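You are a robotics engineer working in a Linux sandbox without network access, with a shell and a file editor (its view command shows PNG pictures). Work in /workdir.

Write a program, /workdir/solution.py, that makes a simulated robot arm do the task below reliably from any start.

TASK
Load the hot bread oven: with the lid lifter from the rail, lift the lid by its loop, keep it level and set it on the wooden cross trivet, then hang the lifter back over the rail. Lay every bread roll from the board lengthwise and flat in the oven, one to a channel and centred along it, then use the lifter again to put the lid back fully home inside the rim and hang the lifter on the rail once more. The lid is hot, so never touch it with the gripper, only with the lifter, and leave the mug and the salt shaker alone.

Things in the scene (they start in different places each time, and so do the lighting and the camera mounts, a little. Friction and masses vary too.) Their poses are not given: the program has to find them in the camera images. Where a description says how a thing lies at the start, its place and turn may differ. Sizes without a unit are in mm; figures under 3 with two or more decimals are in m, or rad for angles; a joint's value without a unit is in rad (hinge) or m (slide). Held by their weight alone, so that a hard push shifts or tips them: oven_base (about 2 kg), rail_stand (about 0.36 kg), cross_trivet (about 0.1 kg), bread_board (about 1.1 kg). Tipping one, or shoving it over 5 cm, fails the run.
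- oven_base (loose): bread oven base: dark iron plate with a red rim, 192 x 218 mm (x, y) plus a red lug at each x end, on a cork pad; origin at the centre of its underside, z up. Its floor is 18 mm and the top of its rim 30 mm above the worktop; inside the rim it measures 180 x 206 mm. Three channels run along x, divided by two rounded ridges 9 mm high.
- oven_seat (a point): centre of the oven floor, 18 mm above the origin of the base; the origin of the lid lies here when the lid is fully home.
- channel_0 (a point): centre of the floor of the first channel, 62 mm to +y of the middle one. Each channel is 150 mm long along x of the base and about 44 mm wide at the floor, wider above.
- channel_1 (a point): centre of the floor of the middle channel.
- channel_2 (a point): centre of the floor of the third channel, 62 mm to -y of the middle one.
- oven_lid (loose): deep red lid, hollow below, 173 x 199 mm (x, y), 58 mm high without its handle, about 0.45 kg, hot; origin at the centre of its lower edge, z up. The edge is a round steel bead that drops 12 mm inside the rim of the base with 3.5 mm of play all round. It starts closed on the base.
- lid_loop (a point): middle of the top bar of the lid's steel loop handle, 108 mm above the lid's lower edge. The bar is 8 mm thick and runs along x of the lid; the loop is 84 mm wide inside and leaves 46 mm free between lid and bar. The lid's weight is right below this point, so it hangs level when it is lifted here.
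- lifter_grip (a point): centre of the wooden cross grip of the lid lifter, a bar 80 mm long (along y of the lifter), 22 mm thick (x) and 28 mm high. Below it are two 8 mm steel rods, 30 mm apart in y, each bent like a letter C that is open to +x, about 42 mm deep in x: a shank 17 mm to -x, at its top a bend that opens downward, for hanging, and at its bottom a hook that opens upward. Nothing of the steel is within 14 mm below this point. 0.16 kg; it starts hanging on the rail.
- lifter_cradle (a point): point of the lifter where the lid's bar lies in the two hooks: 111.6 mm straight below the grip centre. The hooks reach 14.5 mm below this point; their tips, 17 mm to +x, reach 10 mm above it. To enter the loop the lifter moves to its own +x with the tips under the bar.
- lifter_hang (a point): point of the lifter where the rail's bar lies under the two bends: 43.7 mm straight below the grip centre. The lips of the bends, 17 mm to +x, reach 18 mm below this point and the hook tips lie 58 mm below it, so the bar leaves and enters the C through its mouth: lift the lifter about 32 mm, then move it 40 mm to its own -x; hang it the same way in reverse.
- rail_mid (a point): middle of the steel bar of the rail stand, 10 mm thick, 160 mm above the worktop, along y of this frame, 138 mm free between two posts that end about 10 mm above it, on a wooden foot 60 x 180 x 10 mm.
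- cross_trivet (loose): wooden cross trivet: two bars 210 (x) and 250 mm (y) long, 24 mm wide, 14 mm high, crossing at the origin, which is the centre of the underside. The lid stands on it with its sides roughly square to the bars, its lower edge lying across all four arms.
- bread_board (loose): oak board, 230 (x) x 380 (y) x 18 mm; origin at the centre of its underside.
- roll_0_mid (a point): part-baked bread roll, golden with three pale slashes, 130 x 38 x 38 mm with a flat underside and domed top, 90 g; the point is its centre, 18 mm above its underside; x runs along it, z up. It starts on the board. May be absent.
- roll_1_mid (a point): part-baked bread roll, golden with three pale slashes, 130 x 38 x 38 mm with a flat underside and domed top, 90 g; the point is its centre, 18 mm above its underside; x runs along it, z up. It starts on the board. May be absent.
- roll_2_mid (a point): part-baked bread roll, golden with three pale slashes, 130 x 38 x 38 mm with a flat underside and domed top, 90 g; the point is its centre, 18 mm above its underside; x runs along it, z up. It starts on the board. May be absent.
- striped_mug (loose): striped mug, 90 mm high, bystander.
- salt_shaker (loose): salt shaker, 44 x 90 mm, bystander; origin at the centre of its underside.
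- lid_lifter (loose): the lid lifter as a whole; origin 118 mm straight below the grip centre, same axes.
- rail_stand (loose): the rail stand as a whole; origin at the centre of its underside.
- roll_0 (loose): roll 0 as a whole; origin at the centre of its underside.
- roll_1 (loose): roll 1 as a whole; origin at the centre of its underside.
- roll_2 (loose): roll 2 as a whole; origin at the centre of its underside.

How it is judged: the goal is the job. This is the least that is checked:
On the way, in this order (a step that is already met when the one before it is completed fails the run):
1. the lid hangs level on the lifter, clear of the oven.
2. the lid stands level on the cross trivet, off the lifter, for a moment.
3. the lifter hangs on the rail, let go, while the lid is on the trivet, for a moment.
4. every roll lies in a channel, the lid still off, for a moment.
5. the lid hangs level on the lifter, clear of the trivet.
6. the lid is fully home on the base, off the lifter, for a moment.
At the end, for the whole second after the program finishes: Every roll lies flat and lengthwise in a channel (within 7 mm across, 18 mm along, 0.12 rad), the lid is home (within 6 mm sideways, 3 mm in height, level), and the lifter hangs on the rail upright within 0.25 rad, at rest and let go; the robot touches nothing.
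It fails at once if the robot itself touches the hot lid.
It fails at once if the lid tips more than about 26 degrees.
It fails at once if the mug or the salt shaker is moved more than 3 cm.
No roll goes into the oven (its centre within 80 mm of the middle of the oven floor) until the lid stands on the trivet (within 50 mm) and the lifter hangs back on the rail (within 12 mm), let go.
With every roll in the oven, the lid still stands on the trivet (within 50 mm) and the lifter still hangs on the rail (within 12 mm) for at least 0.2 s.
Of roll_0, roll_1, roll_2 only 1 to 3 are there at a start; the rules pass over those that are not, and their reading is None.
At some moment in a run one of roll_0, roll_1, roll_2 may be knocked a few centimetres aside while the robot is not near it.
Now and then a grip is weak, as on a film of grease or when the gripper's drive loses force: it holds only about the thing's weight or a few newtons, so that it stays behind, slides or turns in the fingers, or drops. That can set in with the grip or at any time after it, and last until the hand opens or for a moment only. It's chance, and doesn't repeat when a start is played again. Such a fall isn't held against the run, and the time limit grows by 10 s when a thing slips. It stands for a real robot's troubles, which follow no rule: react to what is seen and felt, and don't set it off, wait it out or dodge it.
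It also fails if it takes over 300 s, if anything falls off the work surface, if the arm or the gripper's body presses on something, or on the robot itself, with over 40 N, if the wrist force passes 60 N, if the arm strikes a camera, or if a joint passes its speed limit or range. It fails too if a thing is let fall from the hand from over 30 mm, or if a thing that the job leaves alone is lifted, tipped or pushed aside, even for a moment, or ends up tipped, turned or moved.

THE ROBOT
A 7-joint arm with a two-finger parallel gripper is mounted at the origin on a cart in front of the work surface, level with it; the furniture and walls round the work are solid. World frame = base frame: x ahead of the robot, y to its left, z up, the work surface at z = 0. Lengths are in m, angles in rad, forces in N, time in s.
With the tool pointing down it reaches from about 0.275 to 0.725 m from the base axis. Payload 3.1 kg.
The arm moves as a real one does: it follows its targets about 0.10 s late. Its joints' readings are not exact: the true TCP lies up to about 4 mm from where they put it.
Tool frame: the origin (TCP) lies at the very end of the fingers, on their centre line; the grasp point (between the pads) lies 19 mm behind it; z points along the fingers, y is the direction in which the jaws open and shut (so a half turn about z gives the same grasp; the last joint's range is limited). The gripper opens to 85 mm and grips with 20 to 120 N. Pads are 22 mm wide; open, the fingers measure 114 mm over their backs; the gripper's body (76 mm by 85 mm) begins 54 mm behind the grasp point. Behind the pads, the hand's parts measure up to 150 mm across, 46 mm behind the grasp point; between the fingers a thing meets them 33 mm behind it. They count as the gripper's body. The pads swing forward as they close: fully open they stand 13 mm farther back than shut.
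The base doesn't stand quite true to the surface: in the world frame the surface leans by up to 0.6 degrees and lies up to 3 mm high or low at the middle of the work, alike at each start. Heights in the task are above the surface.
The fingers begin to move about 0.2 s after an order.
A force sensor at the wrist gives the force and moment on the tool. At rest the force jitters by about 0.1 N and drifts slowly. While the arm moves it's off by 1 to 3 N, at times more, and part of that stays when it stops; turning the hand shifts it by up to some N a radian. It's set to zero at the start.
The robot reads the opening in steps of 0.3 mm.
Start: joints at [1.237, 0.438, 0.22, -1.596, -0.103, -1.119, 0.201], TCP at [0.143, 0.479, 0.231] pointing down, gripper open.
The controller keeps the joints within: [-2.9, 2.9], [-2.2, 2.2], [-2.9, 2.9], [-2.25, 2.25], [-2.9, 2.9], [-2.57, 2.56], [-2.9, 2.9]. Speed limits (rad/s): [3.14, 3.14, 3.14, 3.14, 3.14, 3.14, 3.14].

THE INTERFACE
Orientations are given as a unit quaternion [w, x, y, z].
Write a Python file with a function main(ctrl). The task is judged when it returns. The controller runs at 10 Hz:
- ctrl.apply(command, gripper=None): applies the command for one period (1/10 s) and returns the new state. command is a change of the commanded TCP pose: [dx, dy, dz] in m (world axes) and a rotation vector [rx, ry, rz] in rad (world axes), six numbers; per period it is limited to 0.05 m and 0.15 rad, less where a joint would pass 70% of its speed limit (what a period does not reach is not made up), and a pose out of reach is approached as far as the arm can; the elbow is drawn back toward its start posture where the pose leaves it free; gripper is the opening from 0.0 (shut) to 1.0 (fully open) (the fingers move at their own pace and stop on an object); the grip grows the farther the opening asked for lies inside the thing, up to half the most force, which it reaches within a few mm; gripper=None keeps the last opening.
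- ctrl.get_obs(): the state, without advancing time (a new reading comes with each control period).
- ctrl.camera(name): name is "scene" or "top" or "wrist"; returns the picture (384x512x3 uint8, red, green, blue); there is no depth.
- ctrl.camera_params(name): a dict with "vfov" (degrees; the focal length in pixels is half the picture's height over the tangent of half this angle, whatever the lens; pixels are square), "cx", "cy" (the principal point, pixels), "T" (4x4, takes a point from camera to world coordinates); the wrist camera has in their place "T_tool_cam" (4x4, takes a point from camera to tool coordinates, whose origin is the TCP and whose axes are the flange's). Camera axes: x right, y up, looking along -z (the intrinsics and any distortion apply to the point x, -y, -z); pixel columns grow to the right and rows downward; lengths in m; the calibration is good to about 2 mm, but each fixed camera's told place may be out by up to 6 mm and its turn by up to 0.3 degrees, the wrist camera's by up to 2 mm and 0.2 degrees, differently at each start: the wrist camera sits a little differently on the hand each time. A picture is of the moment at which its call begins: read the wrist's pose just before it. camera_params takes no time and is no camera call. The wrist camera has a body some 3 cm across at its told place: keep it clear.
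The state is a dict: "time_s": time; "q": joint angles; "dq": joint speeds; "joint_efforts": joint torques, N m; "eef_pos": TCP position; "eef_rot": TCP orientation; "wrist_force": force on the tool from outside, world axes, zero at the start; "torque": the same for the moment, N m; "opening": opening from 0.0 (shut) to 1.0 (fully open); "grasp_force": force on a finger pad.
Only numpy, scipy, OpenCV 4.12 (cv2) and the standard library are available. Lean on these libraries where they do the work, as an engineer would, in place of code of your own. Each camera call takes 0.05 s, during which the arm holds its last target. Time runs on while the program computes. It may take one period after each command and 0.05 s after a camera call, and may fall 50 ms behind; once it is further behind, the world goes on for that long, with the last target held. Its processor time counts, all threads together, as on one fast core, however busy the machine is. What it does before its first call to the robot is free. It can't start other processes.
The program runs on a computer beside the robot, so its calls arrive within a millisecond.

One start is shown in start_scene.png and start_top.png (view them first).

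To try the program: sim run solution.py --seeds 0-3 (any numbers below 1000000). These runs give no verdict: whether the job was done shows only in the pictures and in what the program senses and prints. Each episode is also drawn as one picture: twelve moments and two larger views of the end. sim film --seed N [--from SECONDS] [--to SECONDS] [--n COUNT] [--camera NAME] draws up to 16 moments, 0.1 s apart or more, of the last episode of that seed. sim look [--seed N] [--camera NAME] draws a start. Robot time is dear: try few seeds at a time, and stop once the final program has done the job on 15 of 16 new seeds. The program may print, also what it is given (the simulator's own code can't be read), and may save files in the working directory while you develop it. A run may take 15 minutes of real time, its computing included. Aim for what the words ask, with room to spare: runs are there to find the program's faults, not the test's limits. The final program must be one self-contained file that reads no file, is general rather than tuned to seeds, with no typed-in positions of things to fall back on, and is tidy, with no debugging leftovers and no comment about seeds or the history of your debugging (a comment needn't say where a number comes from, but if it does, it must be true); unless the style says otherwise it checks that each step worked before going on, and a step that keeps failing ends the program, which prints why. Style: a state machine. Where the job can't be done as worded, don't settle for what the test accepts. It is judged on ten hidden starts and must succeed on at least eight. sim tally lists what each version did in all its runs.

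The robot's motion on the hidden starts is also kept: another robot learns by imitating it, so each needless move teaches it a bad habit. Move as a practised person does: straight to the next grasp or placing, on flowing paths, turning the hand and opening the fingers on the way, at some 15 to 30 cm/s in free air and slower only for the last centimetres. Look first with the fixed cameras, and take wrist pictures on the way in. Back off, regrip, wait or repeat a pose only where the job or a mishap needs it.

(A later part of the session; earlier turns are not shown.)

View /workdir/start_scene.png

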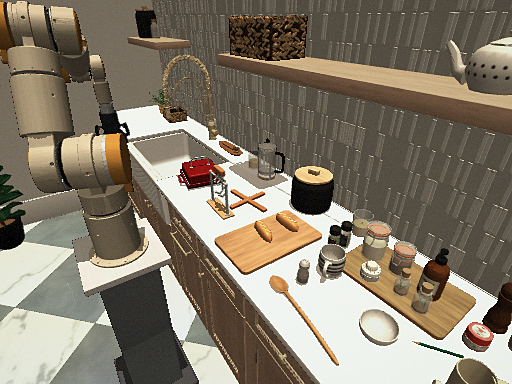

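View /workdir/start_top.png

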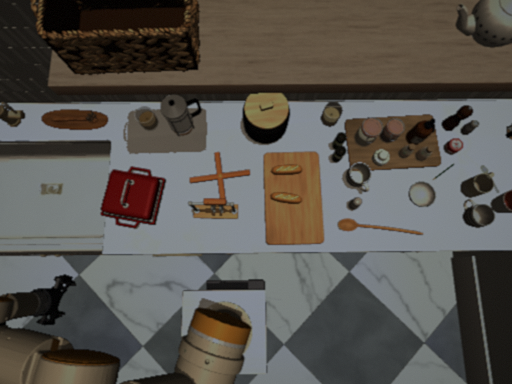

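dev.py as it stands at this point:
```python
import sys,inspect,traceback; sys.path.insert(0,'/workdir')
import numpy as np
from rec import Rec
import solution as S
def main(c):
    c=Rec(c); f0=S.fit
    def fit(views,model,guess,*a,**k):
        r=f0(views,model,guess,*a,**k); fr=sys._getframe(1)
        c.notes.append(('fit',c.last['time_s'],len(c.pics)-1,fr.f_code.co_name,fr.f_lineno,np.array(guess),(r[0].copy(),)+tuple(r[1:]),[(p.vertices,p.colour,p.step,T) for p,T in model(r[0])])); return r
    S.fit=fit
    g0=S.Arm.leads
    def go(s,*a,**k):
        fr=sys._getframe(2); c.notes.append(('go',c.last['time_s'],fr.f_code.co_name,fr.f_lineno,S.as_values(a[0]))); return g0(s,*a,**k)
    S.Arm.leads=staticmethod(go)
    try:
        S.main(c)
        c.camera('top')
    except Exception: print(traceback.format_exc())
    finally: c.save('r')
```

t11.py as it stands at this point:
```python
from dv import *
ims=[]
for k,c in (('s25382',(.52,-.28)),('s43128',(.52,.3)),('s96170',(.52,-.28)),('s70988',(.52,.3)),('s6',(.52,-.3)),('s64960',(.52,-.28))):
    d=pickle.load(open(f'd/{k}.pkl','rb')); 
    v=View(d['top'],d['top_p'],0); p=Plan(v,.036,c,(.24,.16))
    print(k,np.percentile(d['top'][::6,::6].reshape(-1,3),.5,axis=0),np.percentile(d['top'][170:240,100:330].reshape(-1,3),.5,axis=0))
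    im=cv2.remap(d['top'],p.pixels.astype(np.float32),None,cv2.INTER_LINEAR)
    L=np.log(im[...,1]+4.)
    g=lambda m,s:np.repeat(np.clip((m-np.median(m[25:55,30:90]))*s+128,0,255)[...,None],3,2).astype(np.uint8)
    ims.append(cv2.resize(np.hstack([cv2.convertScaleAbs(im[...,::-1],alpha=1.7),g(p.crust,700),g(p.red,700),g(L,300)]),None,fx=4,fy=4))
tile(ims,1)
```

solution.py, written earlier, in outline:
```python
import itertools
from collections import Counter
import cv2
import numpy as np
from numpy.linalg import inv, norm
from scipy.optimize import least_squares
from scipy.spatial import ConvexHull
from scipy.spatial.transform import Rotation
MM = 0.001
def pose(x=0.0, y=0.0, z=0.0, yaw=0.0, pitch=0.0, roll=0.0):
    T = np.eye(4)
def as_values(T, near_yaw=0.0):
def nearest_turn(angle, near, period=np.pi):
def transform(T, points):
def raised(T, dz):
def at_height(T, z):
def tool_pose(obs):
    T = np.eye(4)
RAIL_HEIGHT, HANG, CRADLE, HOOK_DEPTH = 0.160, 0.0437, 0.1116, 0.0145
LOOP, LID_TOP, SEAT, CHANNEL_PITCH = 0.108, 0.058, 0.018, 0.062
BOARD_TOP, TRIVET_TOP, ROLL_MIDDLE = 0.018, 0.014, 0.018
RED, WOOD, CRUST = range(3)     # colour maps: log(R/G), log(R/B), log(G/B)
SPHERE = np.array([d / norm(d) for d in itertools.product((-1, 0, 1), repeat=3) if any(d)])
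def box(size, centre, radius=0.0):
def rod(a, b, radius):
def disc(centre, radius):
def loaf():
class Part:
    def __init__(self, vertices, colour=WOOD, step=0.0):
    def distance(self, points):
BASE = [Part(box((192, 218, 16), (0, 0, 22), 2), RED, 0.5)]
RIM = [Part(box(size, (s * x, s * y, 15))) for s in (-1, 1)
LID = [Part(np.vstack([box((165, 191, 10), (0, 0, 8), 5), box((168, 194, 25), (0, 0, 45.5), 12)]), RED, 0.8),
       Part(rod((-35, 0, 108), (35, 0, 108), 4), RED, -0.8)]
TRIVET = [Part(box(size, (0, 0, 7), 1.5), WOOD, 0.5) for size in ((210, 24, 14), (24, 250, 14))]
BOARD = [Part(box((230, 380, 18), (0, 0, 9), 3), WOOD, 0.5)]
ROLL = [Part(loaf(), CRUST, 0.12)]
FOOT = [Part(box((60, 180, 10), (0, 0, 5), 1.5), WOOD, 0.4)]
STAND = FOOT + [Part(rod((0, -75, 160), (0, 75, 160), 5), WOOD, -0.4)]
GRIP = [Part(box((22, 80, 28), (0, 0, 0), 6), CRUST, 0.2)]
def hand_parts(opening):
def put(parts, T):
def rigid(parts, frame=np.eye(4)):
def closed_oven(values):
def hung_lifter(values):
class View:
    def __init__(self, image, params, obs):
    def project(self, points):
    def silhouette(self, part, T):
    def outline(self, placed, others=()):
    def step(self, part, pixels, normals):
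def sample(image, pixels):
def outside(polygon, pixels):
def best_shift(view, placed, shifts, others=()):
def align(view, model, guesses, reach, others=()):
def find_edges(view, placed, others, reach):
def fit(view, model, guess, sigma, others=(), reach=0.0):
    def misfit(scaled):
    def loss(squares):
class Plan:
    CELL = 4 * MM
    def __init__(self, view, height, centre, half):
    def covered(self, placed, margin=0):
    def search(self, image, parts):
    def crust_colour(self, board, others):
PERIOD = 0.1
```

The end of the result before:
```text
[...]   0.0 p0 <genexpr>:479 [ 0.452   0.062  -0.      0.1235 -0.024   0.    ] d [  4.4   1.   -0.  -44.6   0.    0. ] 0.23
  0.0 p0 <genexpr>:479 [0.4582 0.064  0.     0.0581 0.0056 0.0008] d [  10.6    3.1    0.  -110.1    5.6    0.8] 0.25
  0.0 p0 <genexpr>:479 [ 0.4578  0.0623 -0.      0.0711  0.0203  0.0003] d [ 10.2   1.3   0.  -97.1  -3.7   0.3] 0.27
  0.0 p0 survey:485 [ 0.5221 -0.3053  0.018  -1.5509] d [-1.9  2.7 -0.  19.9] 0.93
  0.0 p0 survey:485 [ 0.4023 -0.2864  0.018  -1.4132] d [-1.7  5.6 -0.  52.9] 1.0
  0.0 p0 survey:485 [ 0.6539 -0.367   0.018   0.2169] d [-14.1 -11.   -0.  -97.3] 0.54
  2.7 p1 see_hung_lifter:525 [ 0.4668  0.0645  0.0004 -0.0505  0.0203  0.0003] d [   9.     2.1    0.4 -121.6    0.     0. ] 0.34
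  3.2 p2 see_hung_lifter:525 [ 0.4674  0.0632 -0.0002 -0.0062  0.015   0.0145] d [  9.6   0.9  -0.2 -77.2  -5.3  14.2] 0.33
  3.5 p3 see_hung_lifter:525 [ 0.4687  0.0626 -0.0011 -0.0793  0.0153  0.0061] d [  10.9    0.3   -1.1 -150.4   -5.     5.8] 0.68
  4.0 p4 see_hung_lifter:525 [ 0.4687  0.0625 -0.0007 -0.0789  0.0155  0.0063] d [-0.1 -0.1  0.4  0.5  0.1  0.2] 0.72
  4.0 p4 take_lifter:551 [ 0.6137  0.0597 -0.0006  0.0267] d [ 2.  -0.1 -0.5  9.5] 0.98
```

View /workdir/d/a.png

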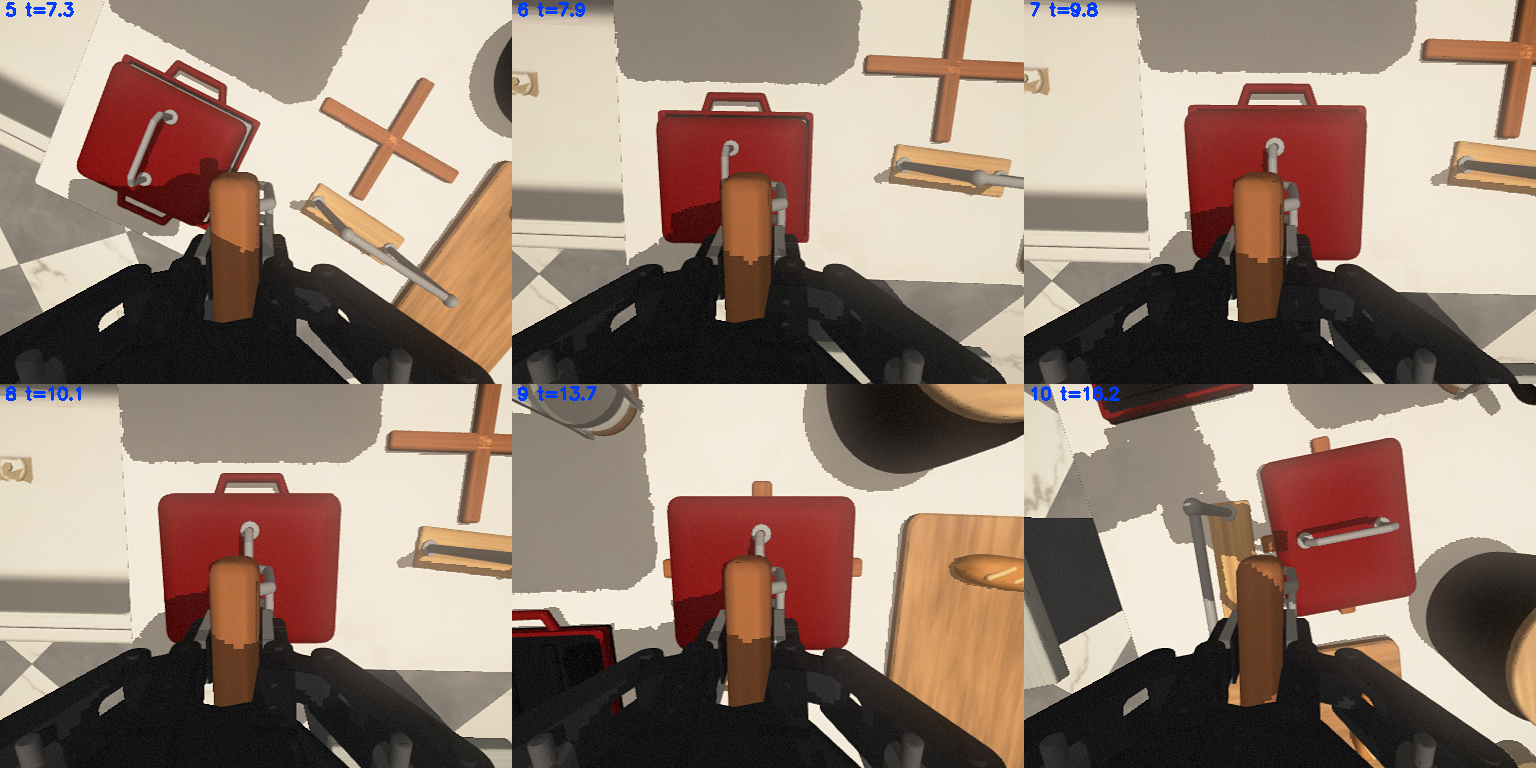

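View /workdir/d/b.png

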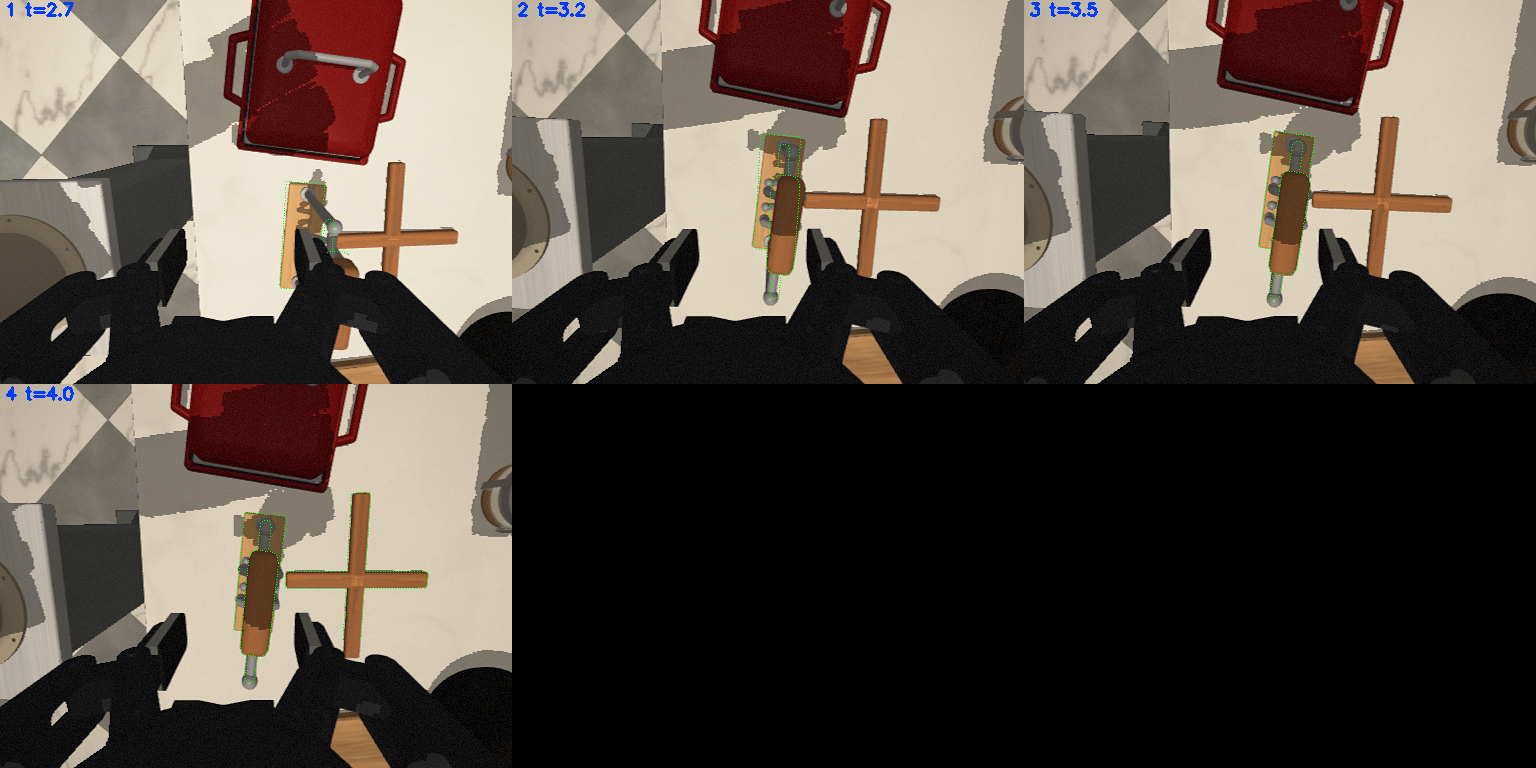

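```bash
cd /workdir && time sim run dev.py --seeds 12,15,16,19 | grep -v drawn
```

```text
seed 12: ran (29.14 s, 0.84 s of it while the program computed)
  peaks (forces smoothed over 0.04 s; joint_speed as a share of its limit): {'wrist_N': 24.16, 'joint_speed': 0.37}
  printed:
    19.9 s: a roll has moved 64 mm
    19.9 s, pick_roll: the roll lies against another
    23.1 s, pick_roll: the roll lies against another
    25.4 s, pick_roll: the roll lies against another
    27.7 s, pick_roll: the roll lies against another
    Stopped: pick_roll cannot be completed, as the roll lies against another.
    saved r_18239
seed 15: ran (50.83 s, 0.73 s of it while the program computed)
  peaks (forces smoothed over 0.04 s; joint_speed as a share of its limit): {'wrist_N': 12.02, 'joint_speed': 0.63}
  printed:
    40.8 s, set_lid: the lid does not sit level in its place
    Done: the oven is loaded and closed, and the lifter is on the rail.
    saved r_05457
seed 16: ran (46.77 s, 0.47 s of it while the program computed)
  peaks (forces smoothed over 0.04 s; joint_speed as a share of its limit): {'wrist_N': 9.03, 'joint_speed': 0.39}
  printed:
    Done: the oven is loaded and closed, and the lifter is on the rail.
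    saved r_46846
seed 19: ran (68.52 s, 0.72 s of it while the program computed)
  peaks (forces smoothed over 0.04 s; joint_speed as a share of its limit): {'wrist_N': 23.0, 'joint_speed': 0.42}
  printed:
    21.1 s: a roll has moved 45 mm
    60.3 s, set_lid: the lid does not sit level in its place
    62.6 s, set_lid: the lid does not sit level in its place
    64.8 s, set_lid: the lid does not sit level in its place
    67.1 s, set_lid: the lid does not sit level in its place
    Stopped: set_lid cannot be completed, as the lid does not sit level in its place.
    saved r_22364
4 run

real	2m22.086s
user	0m0.035s
sys	0m0.004s
```

```bash
cd /workdir && python3 show.py r_22364 f | egrep 'see_lid|set_lid|slung|place_roll'; python3 show.py r_05457 f | egrep 'see_lid|set_lid|slung|place_roll'; python3 show.py r_18239 l 19.5 23.5;  python3 show.py r_22364 p 55 66; cp d/a.png d/b.png; python3 show.py r_18239 p 19 30
```

View /workdir/d/a.png

View /workdir/d/b.png

```text
  7.5 p4 see_lid:749 [ 0.5016 -0.3315 -0.0068 -0.1927] d [  0.2 -12.5  -6.8 -21.6] 0.72
  8.1 p5 see_lid:749 [ 0.5034 -0.3288 -0.0051 -0.1737] d [ 1.8  2.7  1.7 19. ] 0.87
 10.7 p8 see_slung_lid:758 [ 0.0017 -0.0002 -0.0001  0.0007 -0.0171  0.0086] d [  1.7  -0.2  -0.1   0.7 -17.1   8.6] 0.84
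 13.5 p9 see_slung_lid:758 [ 0.0001 -0.0001 -0.0011 -0.0017 -0.0023 -0.0057] d [-1.6  0.1 -1.  -2.4 -2.3 -5.7] 0.93
 14.4 p10 set_lid:862 [ 0.6032  0.0167  0.0146 -0.024   0.0065  0.0119] d [-1.5  1.   0.  -0.2  6.5 11.9] 0.92
 26.5 p15 place_roll:1052 [ 0.0017  0.0002  0.0034 -0.011  -0.0693] d [  1.7   0.2   3.4 -11.  -69.3] 0.84
 26.5 p15 place_roll:1055 [ 0.5021 -0.3303 -0.0057 -0.1777] d [-1.3 -1.5 -0.5 -3.9] 0.92
 28.3 p16 place_roll:1062 [-0.0015 -0.0006  0.0083 -0.    ] d [-1.5 -0.6  8.3 -0. ] 0.95
 36.5 p19 place_roll:1052 [ 0.0002  0.0004  0.0039 -0.0195 -0.0771] d [  0.2   0.4   3.9 -19.5 -77.1] 0.89
 36.5 p19 place_roll:1055 [ 0.5023 -0.3307 -0.0058 -0.1778] d [ 0.2 -0.4 -0.1 -0.1] 1.0
 38.3 p20 place_roll:1062 [-0.0018 -0.0008  0.0088 -0.0013] d [-1.8 -0.8  8.8 -1.3] 0.91
 46.1 p23 place_roll:1052 [-0.001   0.0004  0.0006 -0.0231 -0.054 ] d [ -1.    0.4   0.6 -23.1 -54. ] 0.83
 46.1 p23 place_roll:1055 [ 0.5009 -0.3301 -0.0057 -0.1822] d [-1.4  0.6  0.1 -4.4] 1.0
 47.8 p24 place_roll:1062 [-0.0013 -0.0005  0.0089 -0.0043] d [-1.3 -0.5  8.9 -4.3] 0.96
 53.8 p28 see_lid:745 [ 0.6054  0.0148  0.0108 -0.0291] d [ 2.2 -1.8 -3.9 -5. ] 0.86
 54.2 p29 see_lid:745 [ 0.6044  0.0158  0.0123 -0.0294] d [-1.   0.9  1.5 -0.3] 0.9
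 56.7 p32 see_slung_lid:758 [-0.0006 -0.002  -0.0024 -0.0052 -0.0052  0.0075] d [-0.6 -2.  -2.4 -5.2 -5.2  7.5] 0.94
 59.4 p33 see_slung_lid:758 [-0.0012 -0.002  -0.002  -0.0054  0.003  -0.0156] d [ -0.7   0.    0.4  -0.2   3.  -15.6] 0.87
 60.3 p34 set_lid:862 [ 0.4991 -0.3305  0.023  -0.171   0.0324 -0.0124] d [ -1.8  -0.4  10.7  11.2  32.4 -12.4] 0.81
 61.7 p35 see_slung_lid:758 [ 0.0015 -0.0019 -0.0017 -0.0071 -0.011  -0.0004] d [  2.8   0.2   0.4  -1.6 -11.   -0.4] 0.74
 62.6 p36 set_lid:862 [ 0.5023 -0.329   0.0179 -0.1858  0.0006  0.0087] d [ 1.3  1.1  5.6 -3.5  0.6  8.7] 0.83
 63.9 p37 see_slung_lid:758 [-0.0006 -0.0019 -0.0015 -0.0047  0.0034  0.0048] d [-2.1 -0.1  0.1  2.4  3.4  4.8] 0.84
 64.8 p38 set_lid:862 [ 0.5026 -0.329   0.018  -0.1893 -0.0037  0.0111] d [ 1.7  1.1  5.6 -7.  -3.7 11.1] 0.81
 66.2 p39 see_slung_lid:758 [-0.0006 -0.002  -0.0019 -0.0051  0.0028  0.0178] d [ 0.  -0.1 -0.4 -0.4  2.8 17.8] 0.82
 67.1 p40 set_lid:862 [ 0.5025 -0.329   0.0179 -0.1884 -0.0018  0.0102] d [ 1.5  1.1  5.5 -6.2 -1.8 10.2] 0.83
  7.4 p4 see_lid:749 [ 0.4921  0.3644  0.0023 -0.1846] d [ 1.8  2.1  2.4 -5.9] 0.71
  8.0 p5 see_lid:749 [ 0.4916  0.3649  0.0025 -0.1829] d [-0.4  0.4  0.2  1.7] 0.96
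 10.5 p8 see_slung_lid:758 [ 0.003  -0.0009  0.0003  0.0036 -0.0089  0.0246] d [ 3.  -0.9  0.3  3.6 -8.9 24.6] 0.93
 13.0 p9 see_slung_lid:758 [ 0.0021 -0.0008  0.0008 -0.0002  0.0009 -0.0012] d [-0.8  0.1  0.5 -3.8  0.9 -1.2] 0.98
 14.0 p10 set_lid:862 [0.6099 0.0596 0.0163 0.0164 0.0117 0.0106] d [-1.5  0.2  1.1 -3.6 11.7 10.6] 0.94
 26.0 p15 place_roll:1052 [ 0.0042  0.0012  0.004  -0.0193 -0.0734] d [  4.2   1.2   4.  -19.3 -73.4] 0.91
 26.0 p15 place_roll:1055 [ 0.4926  0.3661  0.0019 -0.1827] d [ 0.9  1.3 -0.6  0.2] 0.92
 27.8 p16 place_roll:1062 [-0.0023 -0.0011  0.007   0.0037] d [-2.3 -1.1  7.   3.7] 0.92
 33.7 p20 see_lid:745 [0.6117 0.0581 0.0135 0.0079] d [ 1.8 -1.5 -2.8 -8.5] 0.88
 34.1 p21 see_lid:745 [0.611  0.0589 0.0142 0.0079] d [-0.7  0.8  0.7 -0. ] 0.95
 36.6 p24 see_slung_lid:758 [-0.     -0.0013 -0.0006 -0.001  -0.005   0.0117] d [-0.  -1.3 -0.6 -1.  -5.  11.7] 1.0
 39.1 p25 see_slung_lid:758 [ 0.0034 -0.0013  0.0003  0.0007  0.0113  0.016 ] d [ 3.4 -0.   0.9  1.7 11.3 16. ] 0.8
 40.8 p26 set_lid:862 [ 0.4916  0.3695  0.027  -0.1712 -0.0171  0.0273] d [ -0.9   3.4   7.1  11.5 -17.1  27.3] 0.48
 42.1 p27 see_slung_lid:758 [ 0.0063 -0.0013 -0.0002  0.0035 -0.0031  0.0055] d [ 2.9  0.  -0.5  2.8 -3.1  5.5] 0.76
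 43.0 p28 set_lid:862 [ 0.4907  0.3642  0.0253 -0.1789  0.0198  0.0045] d [-1.9 -1.9  5.4  3.8 19.8  4.5] 0.95
19.55 [ 492.3  176.3  240.7 1594.   -44.4   -0.1] [-0.4 -0.8  0.7] [-0.03 -0.04  0.02] 49.9 0.0
19.65 [ 501.7  194.9  225.  1597.8  -37.1    0. ] [-0.2 -0.4  1.4] [-0.01  0.    0.02] 49.9 0.0
19.75 [ 510.3  212.   206.2 1601.1  -30.1    0.3] [ 0.4 -0.5  0.5] [-0.03 -0.    0.  ] 49.9 0.0
19.85 [ 518.   227.7  184.7 1604.   -23.1    1.5] [ 0.1  0.  -0.2] [-0.03 -0.01 -0.  ] 49.9 0.0
   -> part_rolls 1012 [0.6024 0.3679 0.0779 1.5591 0.     0.    ]
20.07 [ 524.6  243.1  163.  1608.8  -17.     4. ] [ 0.1 -0.6  1.3] [-0.1  -0.02  0.01] 49.9 0.0
20.17 [ 527.5  245.6  163.8 1607.8  -19.4   -1.6] [-0.6 -0.3  0.4] [-0.05  0.04  0.02] 49.9 0.0
20.27 [ 531.   249.4  162.3 1606.2  -20.1   -5.5] [ 0.5 -0.6  1.1] [-0.02  0.01  0.01] 49.9 0.0
20.37 [ 534.4  254.4  157.1 1603.6  -19.5   -5.1] [-0.4 -0.1  0.3] [-0.04 -0.01  0.  ] 49.9 0.0
20.47 [ 538.8  260.9  151.1 1600.5  -18.6   -5.1] [-0.3 -0.1  0.6] [-0.02 -0.    0.01] 49.9 0.0
20.57 [ 543.5  267.   145.  1595.4  -13.7   -3. ] [-0.1 -0.6  0.7] [-0.07  0.    0.  ] 49.9 0.0
20.67 [ 549.4  276.9  138.1 1591.8  -12.2   -2.7] [-0.4 -0.1  0.3] [-0.03 -0.    0.02] 49.9 0.0
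20.77 [ 556.   288.5  130.3 1588.3  -10.7   -2. ] [-0.3 -0.7  0.6] [-0.02 -0.02  0.02] 49.9 0.0
20.87 [ 562.7  299.9  122.2 1584.3   -8.9   -1.4] [-0.3  0.2  0.2] [-0.03 -0.02  0.  ] 49.9 0.0
20.97 [ 569.4  311.2  114.3 1580.    -7.1   -1. ] [0.2 0.1 0.3] [-0.02 -0.04  0.02] 49.9 0.0
21.07 [ 576.2  322.5  106.4 1575.8   -5.2   -0.8] [-0.3  0.1  1. ] [-0.02 -0.02  0.01] 49.9 0.0
21.17 [ 582.8  333.7   98.6 1571.9   -3.7   -0.4] [-1.1  0.3  0.7] [ 0.01 -0.02  0.01] 49.9 0.0
21.27 [ 588.3  343.4   91.6 1568.4   -2.4    0.2] [0.  0.  0.4] [ 0.02 -0.02  0.01] 49.9 0.0
21.37 [ 593.   351.3   86.1 1565.3   -1.1    0.5] [-0.5  0.3  0.1] [ 0.01 -0.01 -0.  ] 49.9 0.0
   -> part_rolls 1014 [0.6024 0.3679 0.0329 1.5591 0.     0.    ]
21.47 [ 596.8  357.6   81.7 1562.8   -0.3    0.4] [ 0.6 -0.1  0.3] [ 0.02 -0.03 -0.  ] 49.9 0.0
21.57 [ 599.5  362.4   78.  1561.     0.3    0.5] [-0.4 -0.3 -0.5] [ 0.02 -0.02  0.02] 49.9 0.0
21.67 [ 601.1  365.7   75.3 1560.3    0.4    0.7] [-0.  -0.4  0.6] [ 0.02 -0.01  0.  ] 49.9 0.0
21.77 [ 602.   367.5   73.3 1560.     0.     0.1] [-0.2  0.2  0.1] [ 0.03 -0.05  0.02] 49.9 0.0
21.87 [ 601.3  367.3   71.5 1560.1    1.4    2.2] [-0.2 -0.1  0.4] [-0.   -0.02  0.  ] 49.9 0.0
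21.97 [ 601.6  368.7   68.7 1560.4   -1.1    1.5] [0.1 0.9 0.9] [0.01 0.   0.  ] 49.9 0.0
22.07 [ 602.7  369.2   64.5 1559.6   -2.8   -1. ] [-0.  -0.1  0.2] [-0.01  0.    0.01] 49.9 0.0
22.17 [ 603.8  368.4   59.4 1558.1   -2.4   -2.6] [0.  0.1 0.6] [-0.02 -0.03  0.01] 49.9 0.0
22.27 [ 603.   367.9   53.3 1558.7   -0.8   -1.1] [-0.1  0.3  0.2] [-0.01 -0.   -0.  ] 49.9 0.0
22.37 [ 604.3  368.2   49.9 1559.4   -1.2   -4.9] [-0.7  0.7 15.8] [-0.03 -0.43  0.03] 49.9 7.7
   -> part_rolls 1018 [0.6024 0.3679 0.1104 1.5591 0.     0.    ]
22.47 [ 605.8  368.4   49.  1559.7   -2.1   -8.5] [ 1.1  1.7 21.1] [ 0.2  -0.91  0.09] 49.9 10.6
22.57 [ 604.2  367.7   49.8 1560.3    0.8   -5.2] [ 0.3  2.9 12.9] [ 0.63 -0.39  0.11] 49.9 6.5
22.67 [ 601.5  365.4   51.8 1560.4    7.2    1.1] [-0.3  0.8 -0.6] [ 0.   -0.01  0.  ] 49.9 0.0
22.77 [ 600.3  364.2   57.9 1559.8    9.4    4.9] [-0.9 -0.6 -0.7] [-0.03  0.   -0.  ] 49.9 0.0
   -> travel 610 [0.6136 0.2988 0.1029 1.5591 0.     0.    ]
22.87 [ 601.9  366.3   70.4 1560.7    3.9    0.5] [ 0.9 -0.2  0. ] [ 0.01 -0.04  0.01] 49.9 0.0
22.97 [ 601.9  367.6   81.8 1565.2   -1.3   -2.4] [-0.3  0.4  0.1] [0.03 0.03 0.  ] 49.9 0.0
23.07 [ 604.1  363.6   91.9 1565.6   -7.4   -5.2] [-0.2  0.9  1.1] [ 0.05 -0.04  0.  ] 49.9 0.0
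   -> part_rolls 1012 [0.5997 0.3655 0.0776 1.5727 0.     0.    ]
23.27 [ 607.5  347.7   98.4 1556.9   -2.    -3.9] [ 0.  -0.6  0.3] [-0.05 -0.03  0.02] 49.9 0.0
23.38 [ 606.9  349.3   98.8 1558.5   -3.4   -4.1] [-0.4  0.8  1.3] [0.05 0.   0.  ] 49.9 0.0
23.48 [ 605.9  348.3   95.5 1557.8   -0.7    0.1] [ 0.3 -1.1  0.6] [-0.09 -0.06  0.  ] 49.9 0.0
```

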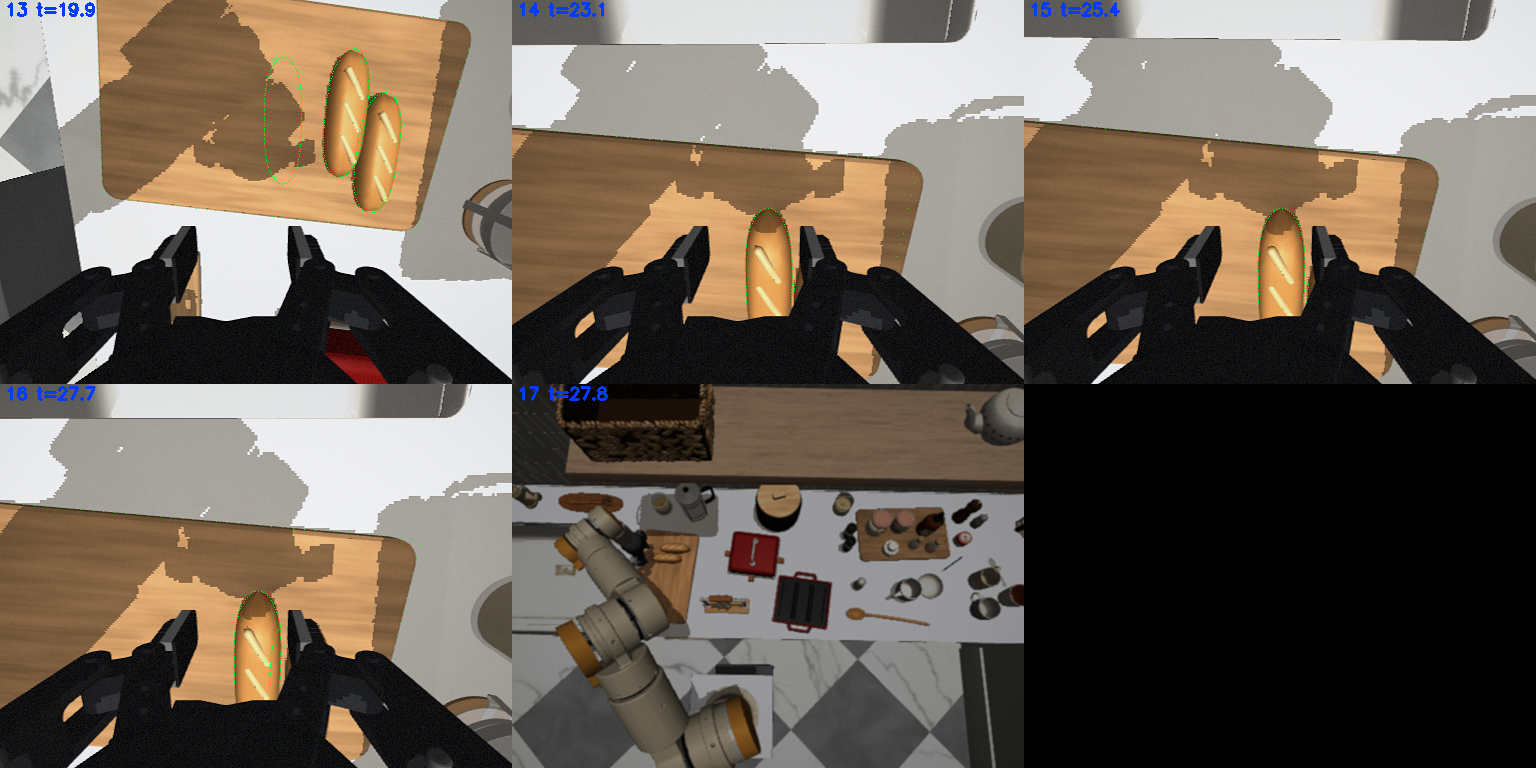

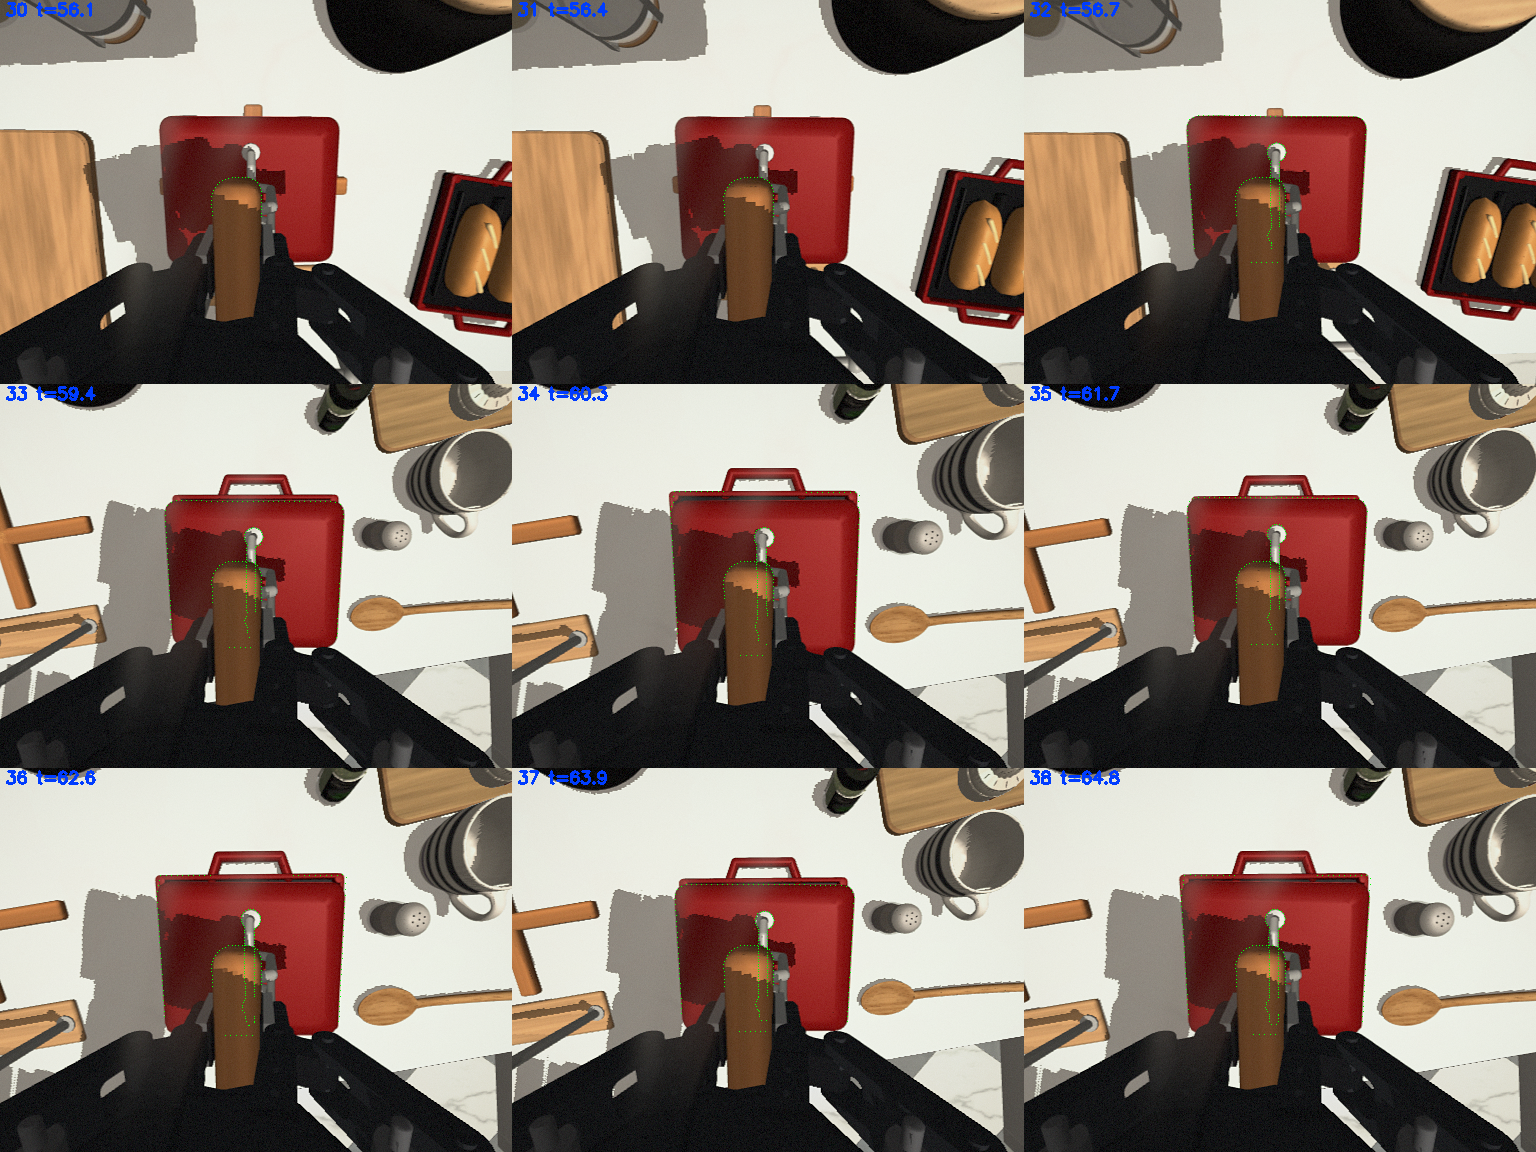

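```bash
cd /workdir && cat > t11.py <<'EOF'
from solution import *
import pickle,glob,time
np.set_printoptions(precision=1,suppress=True,linewidth=250)
for f in sorted(glob.glob('d/r_*.pkl')):
    d=pickle.load(open(f,'rb'))
    for nn in d['notes']:
        if nn[0]=='fit' and nn[3]=='set_lid' and len(nn[5])==6 and nn[1]>25:
            n,o,im,p=d['pics'][nn[2]]; v=View(im,p,o); g=nn[5]
            held=tool_pose(o)@FLIP@inv(LIFTER_GRASP)@pose(z=.003)
            base=put(BASE,pose(*(g[:4]-(0,0,SEAT,0))))
            r=[]
            val=g
            for k in range(2):
                val,sh=fit(v,lambda x:base+put(LID,pose(*x)),val,(0.005,0.005,0.01,0.03,0.1,0.1),put(GRIP,held)); r+=[(val-g)*1e3,round(sh,2)]
            L=[(oo['eef_pos'][2]*1e3,oo['wrist_force'][2]) for c,_,oo in d['log'] if nn[1]-.85<oo['time_s']<nn[1]+.25]
            print(f[4:9],'%.1f'%nn[1],(nn[6][0]-g)*1e3,*r,'seat z %.0f'%((g[2]+LOOP+CRADLE-.019)*1e3),' '.join('%.0f:%.1f'%l for l in L))
EOF
python3 t11.py
```

```text
05457 40.8 [ -0.9   3.4   7.1  11.5 -17.1  27.3] [ -0.9   2.8   9.3  22.3 -19.5  26.8] 0.49 [-4.2  2.8 17.2 13.5 37.3 21.3] 0.87 seat z 220 240:-5.0 239:-4.5 238:-4.5 236:-4.3 231:-3.5 226:-0.9 221:-1.5 216:-1.4 211:-0.5 206:-2.5
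05457 43.0 [-1.9 -1.9  5.4  3.8 19.8  4.5] [-1.9 -1.9  5.4  3.2 19.8  4.6] 0.95 [-1.9 -1.9  5.3  3.4 20.   4.5] 0.95 seat z 220 249:-4.6 246:-4.3 240:-4.8 233:-5.0 227:-2.8 223:-1.2 218:-2.1 214:-1.5 210:-1.2 205:-1.6
06963 60.3 [ 0.1 -0.1  1.5  0.5 -2.5  8.1] [-1.9  0.7  3.2 -9.4 33.4  8.3] 0.96 [-2.1  0.8  3.  -9.4 36.7  9.3] 0.97 seat z 222 252:-4.5 246:-4.6 240:-5.5 235:-5.4 230:-4.4 226:-4.2 222:-4.5 217:-0.9 213:-1.0 207:-1.3
08526 39.0 [-0.3  0.7  1.9  4.4  4.4  3.9] [-1.   0.6  2.4  7.9 17.3  4. ] 0.98 [-1.2  0.6  2.4  8.8 20.4  3.9] 0.98 seat z 219 241:-6.8 238:-7.0 233:-6.6 230:-6.3 226:-6.3 222:-6.6 218:-1.4 214:-1.3 209:-1.5 204:-1.3
17040 50.6 [-0.6  1.3  3.3  0.1 -6.3  6.1] [-0.9  1.   3.9  3.5 -1.6  4.9] 0.98 [-1.2  0.9  4.1  4.1  4.   4.9] 0.98 seat z 217 236:-5.9 233:-5.5 229:-6.2 225:-5.8 222:-4.6 218:-5.6 214:-1.4 209:-1.4 205:-1.4 200:-1.4
17452 41.1 [-0.2 -0.1  2.1  2.1 -3.7  3.8] [-0.9 -0.2  3.7  2.   8.3  2.7] 0.99 [-0.9 -0.2  3.7  1.5  7.2  2.4] 0.99 seat z 217 248:-6.3 240:-7.0 234:-6.7 229:-6.9 225:-6.2 220:-6.6 216:-2.7 212:-1.6 207:-1.6 202:-1.3
21117 39.0 [-0.5  0.4  0.8  0.7 -1.2  9.3] [-1.4  0.1  1.9  3.1 13.2  7.5] 0.98 [-1.3 -0.   2.3  2.3 11.5  5.7] 0.98 seat z 219 251:-7.0 243:-7.1 237:-7.2 232:-6.3 228:-6.4 223:-6.8 219:-6.6 215:-1.5 211:-1.5 205:-1.3
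22364 60.3 [ -1.8  -0.4  10.7  11.2  32.4 -12.4] [ -2.   -0.4  10.7  11.5  36.  -12.6] 0.84 [ -2.1  -0.3  10.7  11.3  37.3 -12.7] 0.84 seat z 213 239:-4.9 236:-5.0 230:-5.2 226:-2.0 222:-2.2 218:-1.3 213:-1.9 208:-1.3 204:-1.3 199:-2.2
22364 62.6 [ 1.3  1.1  5.6 -3.5  0.6  8.7] [ 0.8  1.1  5.8 -0.9  8.3  8.8] 0.83 [ 1.   1.1  5.7 -1.3  6.1  9.2] 0.82 seat z 213 242:-4.8 237:-4.6 230:-5.8 225:-4.8 220:-3.4 216:-1.5 213:-1.0 208:-1.2 203:-1.5 199:-2.6
22364 64.8 [ 1.7  1.1  5.6 -7.  -3.7 11.1] [ 1.8  1.1  5.5 -7.7 -6.6 11.7] 0.81 [ 1.8  1.1  5.6 -7.  -5.8 12. ] 0.83 seat z 213 242:-5.0 239:-4.8 234:-5.6 227:-4.2 221:-5.4 216:-2.7 212:-1.2 208:-1.9 203:-1.6 199:-2.5
22364 67.1 [ 1.5  1.1  5.5 -6.2 -1.8 10.2] [ 1.6  1.1  5.5 -6.3 -2.9 10.6] 0.83 [ 1.8  1.1  5.4 -7.4 -6.9 11. ] 0.84 seat z 213 241:-4.9 237:-4.5 230:-5.1 225:-2.8 220:-4.4 216:-2.3 212:-1.1 208:-1.4 203:-1.7
46846 38.9 [-1.2  0.2  1.8 -0.5  6.7  3.5] [-1.6  0.1  2.2  1.6 13.5  2.8] 1.0 [-1.5 -0.1  2.4  1.  10.9  1.7] 1.0 seat z 219 244:-7.0 240:-6.7 234:-7.4 230:-7.2 226:-6.9 221:-7.0 217:-5.7 214:-1.0 209:-2.1 203:-1.4
48010 58.7 [  0.5   3.7   8.8  14.4 -19.7  18. ] [  0.3   3.2  10.4  22.1 -16.6  18. ] 1.0 [  0.4   3.3  10.   21.7 -18.5  18.2] 0.99 seat z 216 246:-5.4 239:-6.0 233:-6.9 228:-6.9 224:-5.3 220:-1.4 216:-1.1 211:-1.8 206:-1.8 201:-2.0
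50014 60.5 [-0.6  0.2  1.  -0.2 -4.5 -0.2] [-1.7  0.7  2.9  0.9 12.8  9.9] 0.97 [-1.9  0.6  3.5  3.2 17.5  9.5] 0.98 seat z 223 255:-6.9 248:-6.8 242:-6.6 237:-6.4 233:-5.5 228:-3.7 224:-4.0 220:-1.4 215:-1.4 210:-1.5
60387 39.5 [ -0.1   2.6   7.8  17.2 -23.5  26.1] [ -0.3   2.    9.2  19.  -18.9  17.7] 0.97 [ -0.2   1.7   9.9  19.6 -19.7  14.9] 0.98 seat z 220 252:-6.2 245:-5.7 239:-5.6 234:-5.6 230:-5.8 225:-2.1 221:-1.1 217:-1.9 212:-1.7 206:-1.3
67882 48.5 [-0.7  0.4  2.3  2.1  3.4  6.1] [-1.   0.2  2.8  4.8 11.   6. ] 0.98 [-1.   0.1  3.   5.  10.7  4.9] 0.99 seat z 218 242:-6.7 239:-6.3 235:-5.9 231:-6.6 227:-6.3 223:-6.3 219:-4.5 215:-1.6 210:-1.2 205:-1.8
68926 49.4 [  0.9   2.2   8.3  11.3 -24.   18.5] [  0.2   1.9   9.2  16.7 -14.2  17.6] 0.98 [  0.3   1.6   9.9  16.  -16.4  14.1] 0.98 seat z 219 250:-6.5 244:-6.1 238:-6.2 233:-6.0 229:-5.7 225:-1.6 221:-1.1 216:-1.7 211:-1.4 207:-0.8
72164 39.9 [ 0.4  0.6  1.7  2.4 -1.5  1.3] [-0.5  0.7  3.5  4.  15.1  3.5] 0.99 [-1.   0.5  4.1  7.1 23.4  2.2] 0.99 seat z 216 249:-5.4 241:-5.7 235:-6.0 229:-6.0 225:-4.7 221:-2.9 216:-1.8 212:-1.4 208:-1.1 202:-1.2
76951 57.3 [-1.4  0.   1.1  3.6  3.1  7.6] [-1.7 -0.1  1.5  6.   9.5  7.9] 0.98 [-1.8 -0.1  1.6  5.6 11.1  7.9] 0.98 seat z 223 245:-5.6 242:-5.5 238:-5.5 234:-5.3 230:-5.2 226:-3.9 222:-4.8 218:-1.1 213:-1.2 208:-1.3
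79600 40.3 [ 0.3 -0.9  3.2  0.5 -3.4  2.6] [-1.3 -1.3  5.3  2.5 20.3 -3.1] 0.98 [-1.3 -1.3  5.4  2.5 21.3 -3.4] 0.98 seat z 219 250:-6.8 243:-6.5 237:-6.1 233:-6.7 228:-5.3 224:-5.9 220:-1.5 216:-1.0 211:-1.2 206:-1.5
98507 50.2 [ 0.2  0.3  1.2  2.4 -1.8 10.6] [-1.   0.2  2.8  4.4 17.2  8.2] 0.98 [-0.8  0.2  2.7  3.2 14.9  8.1] 0.98 seat z 220 258:-5.3 249:-6.0 241:-6.3 236:-6.5 231:-5.9 227:-5.7 223:-4.8 219:-1.0 214:-1.3 209:-1.3
```

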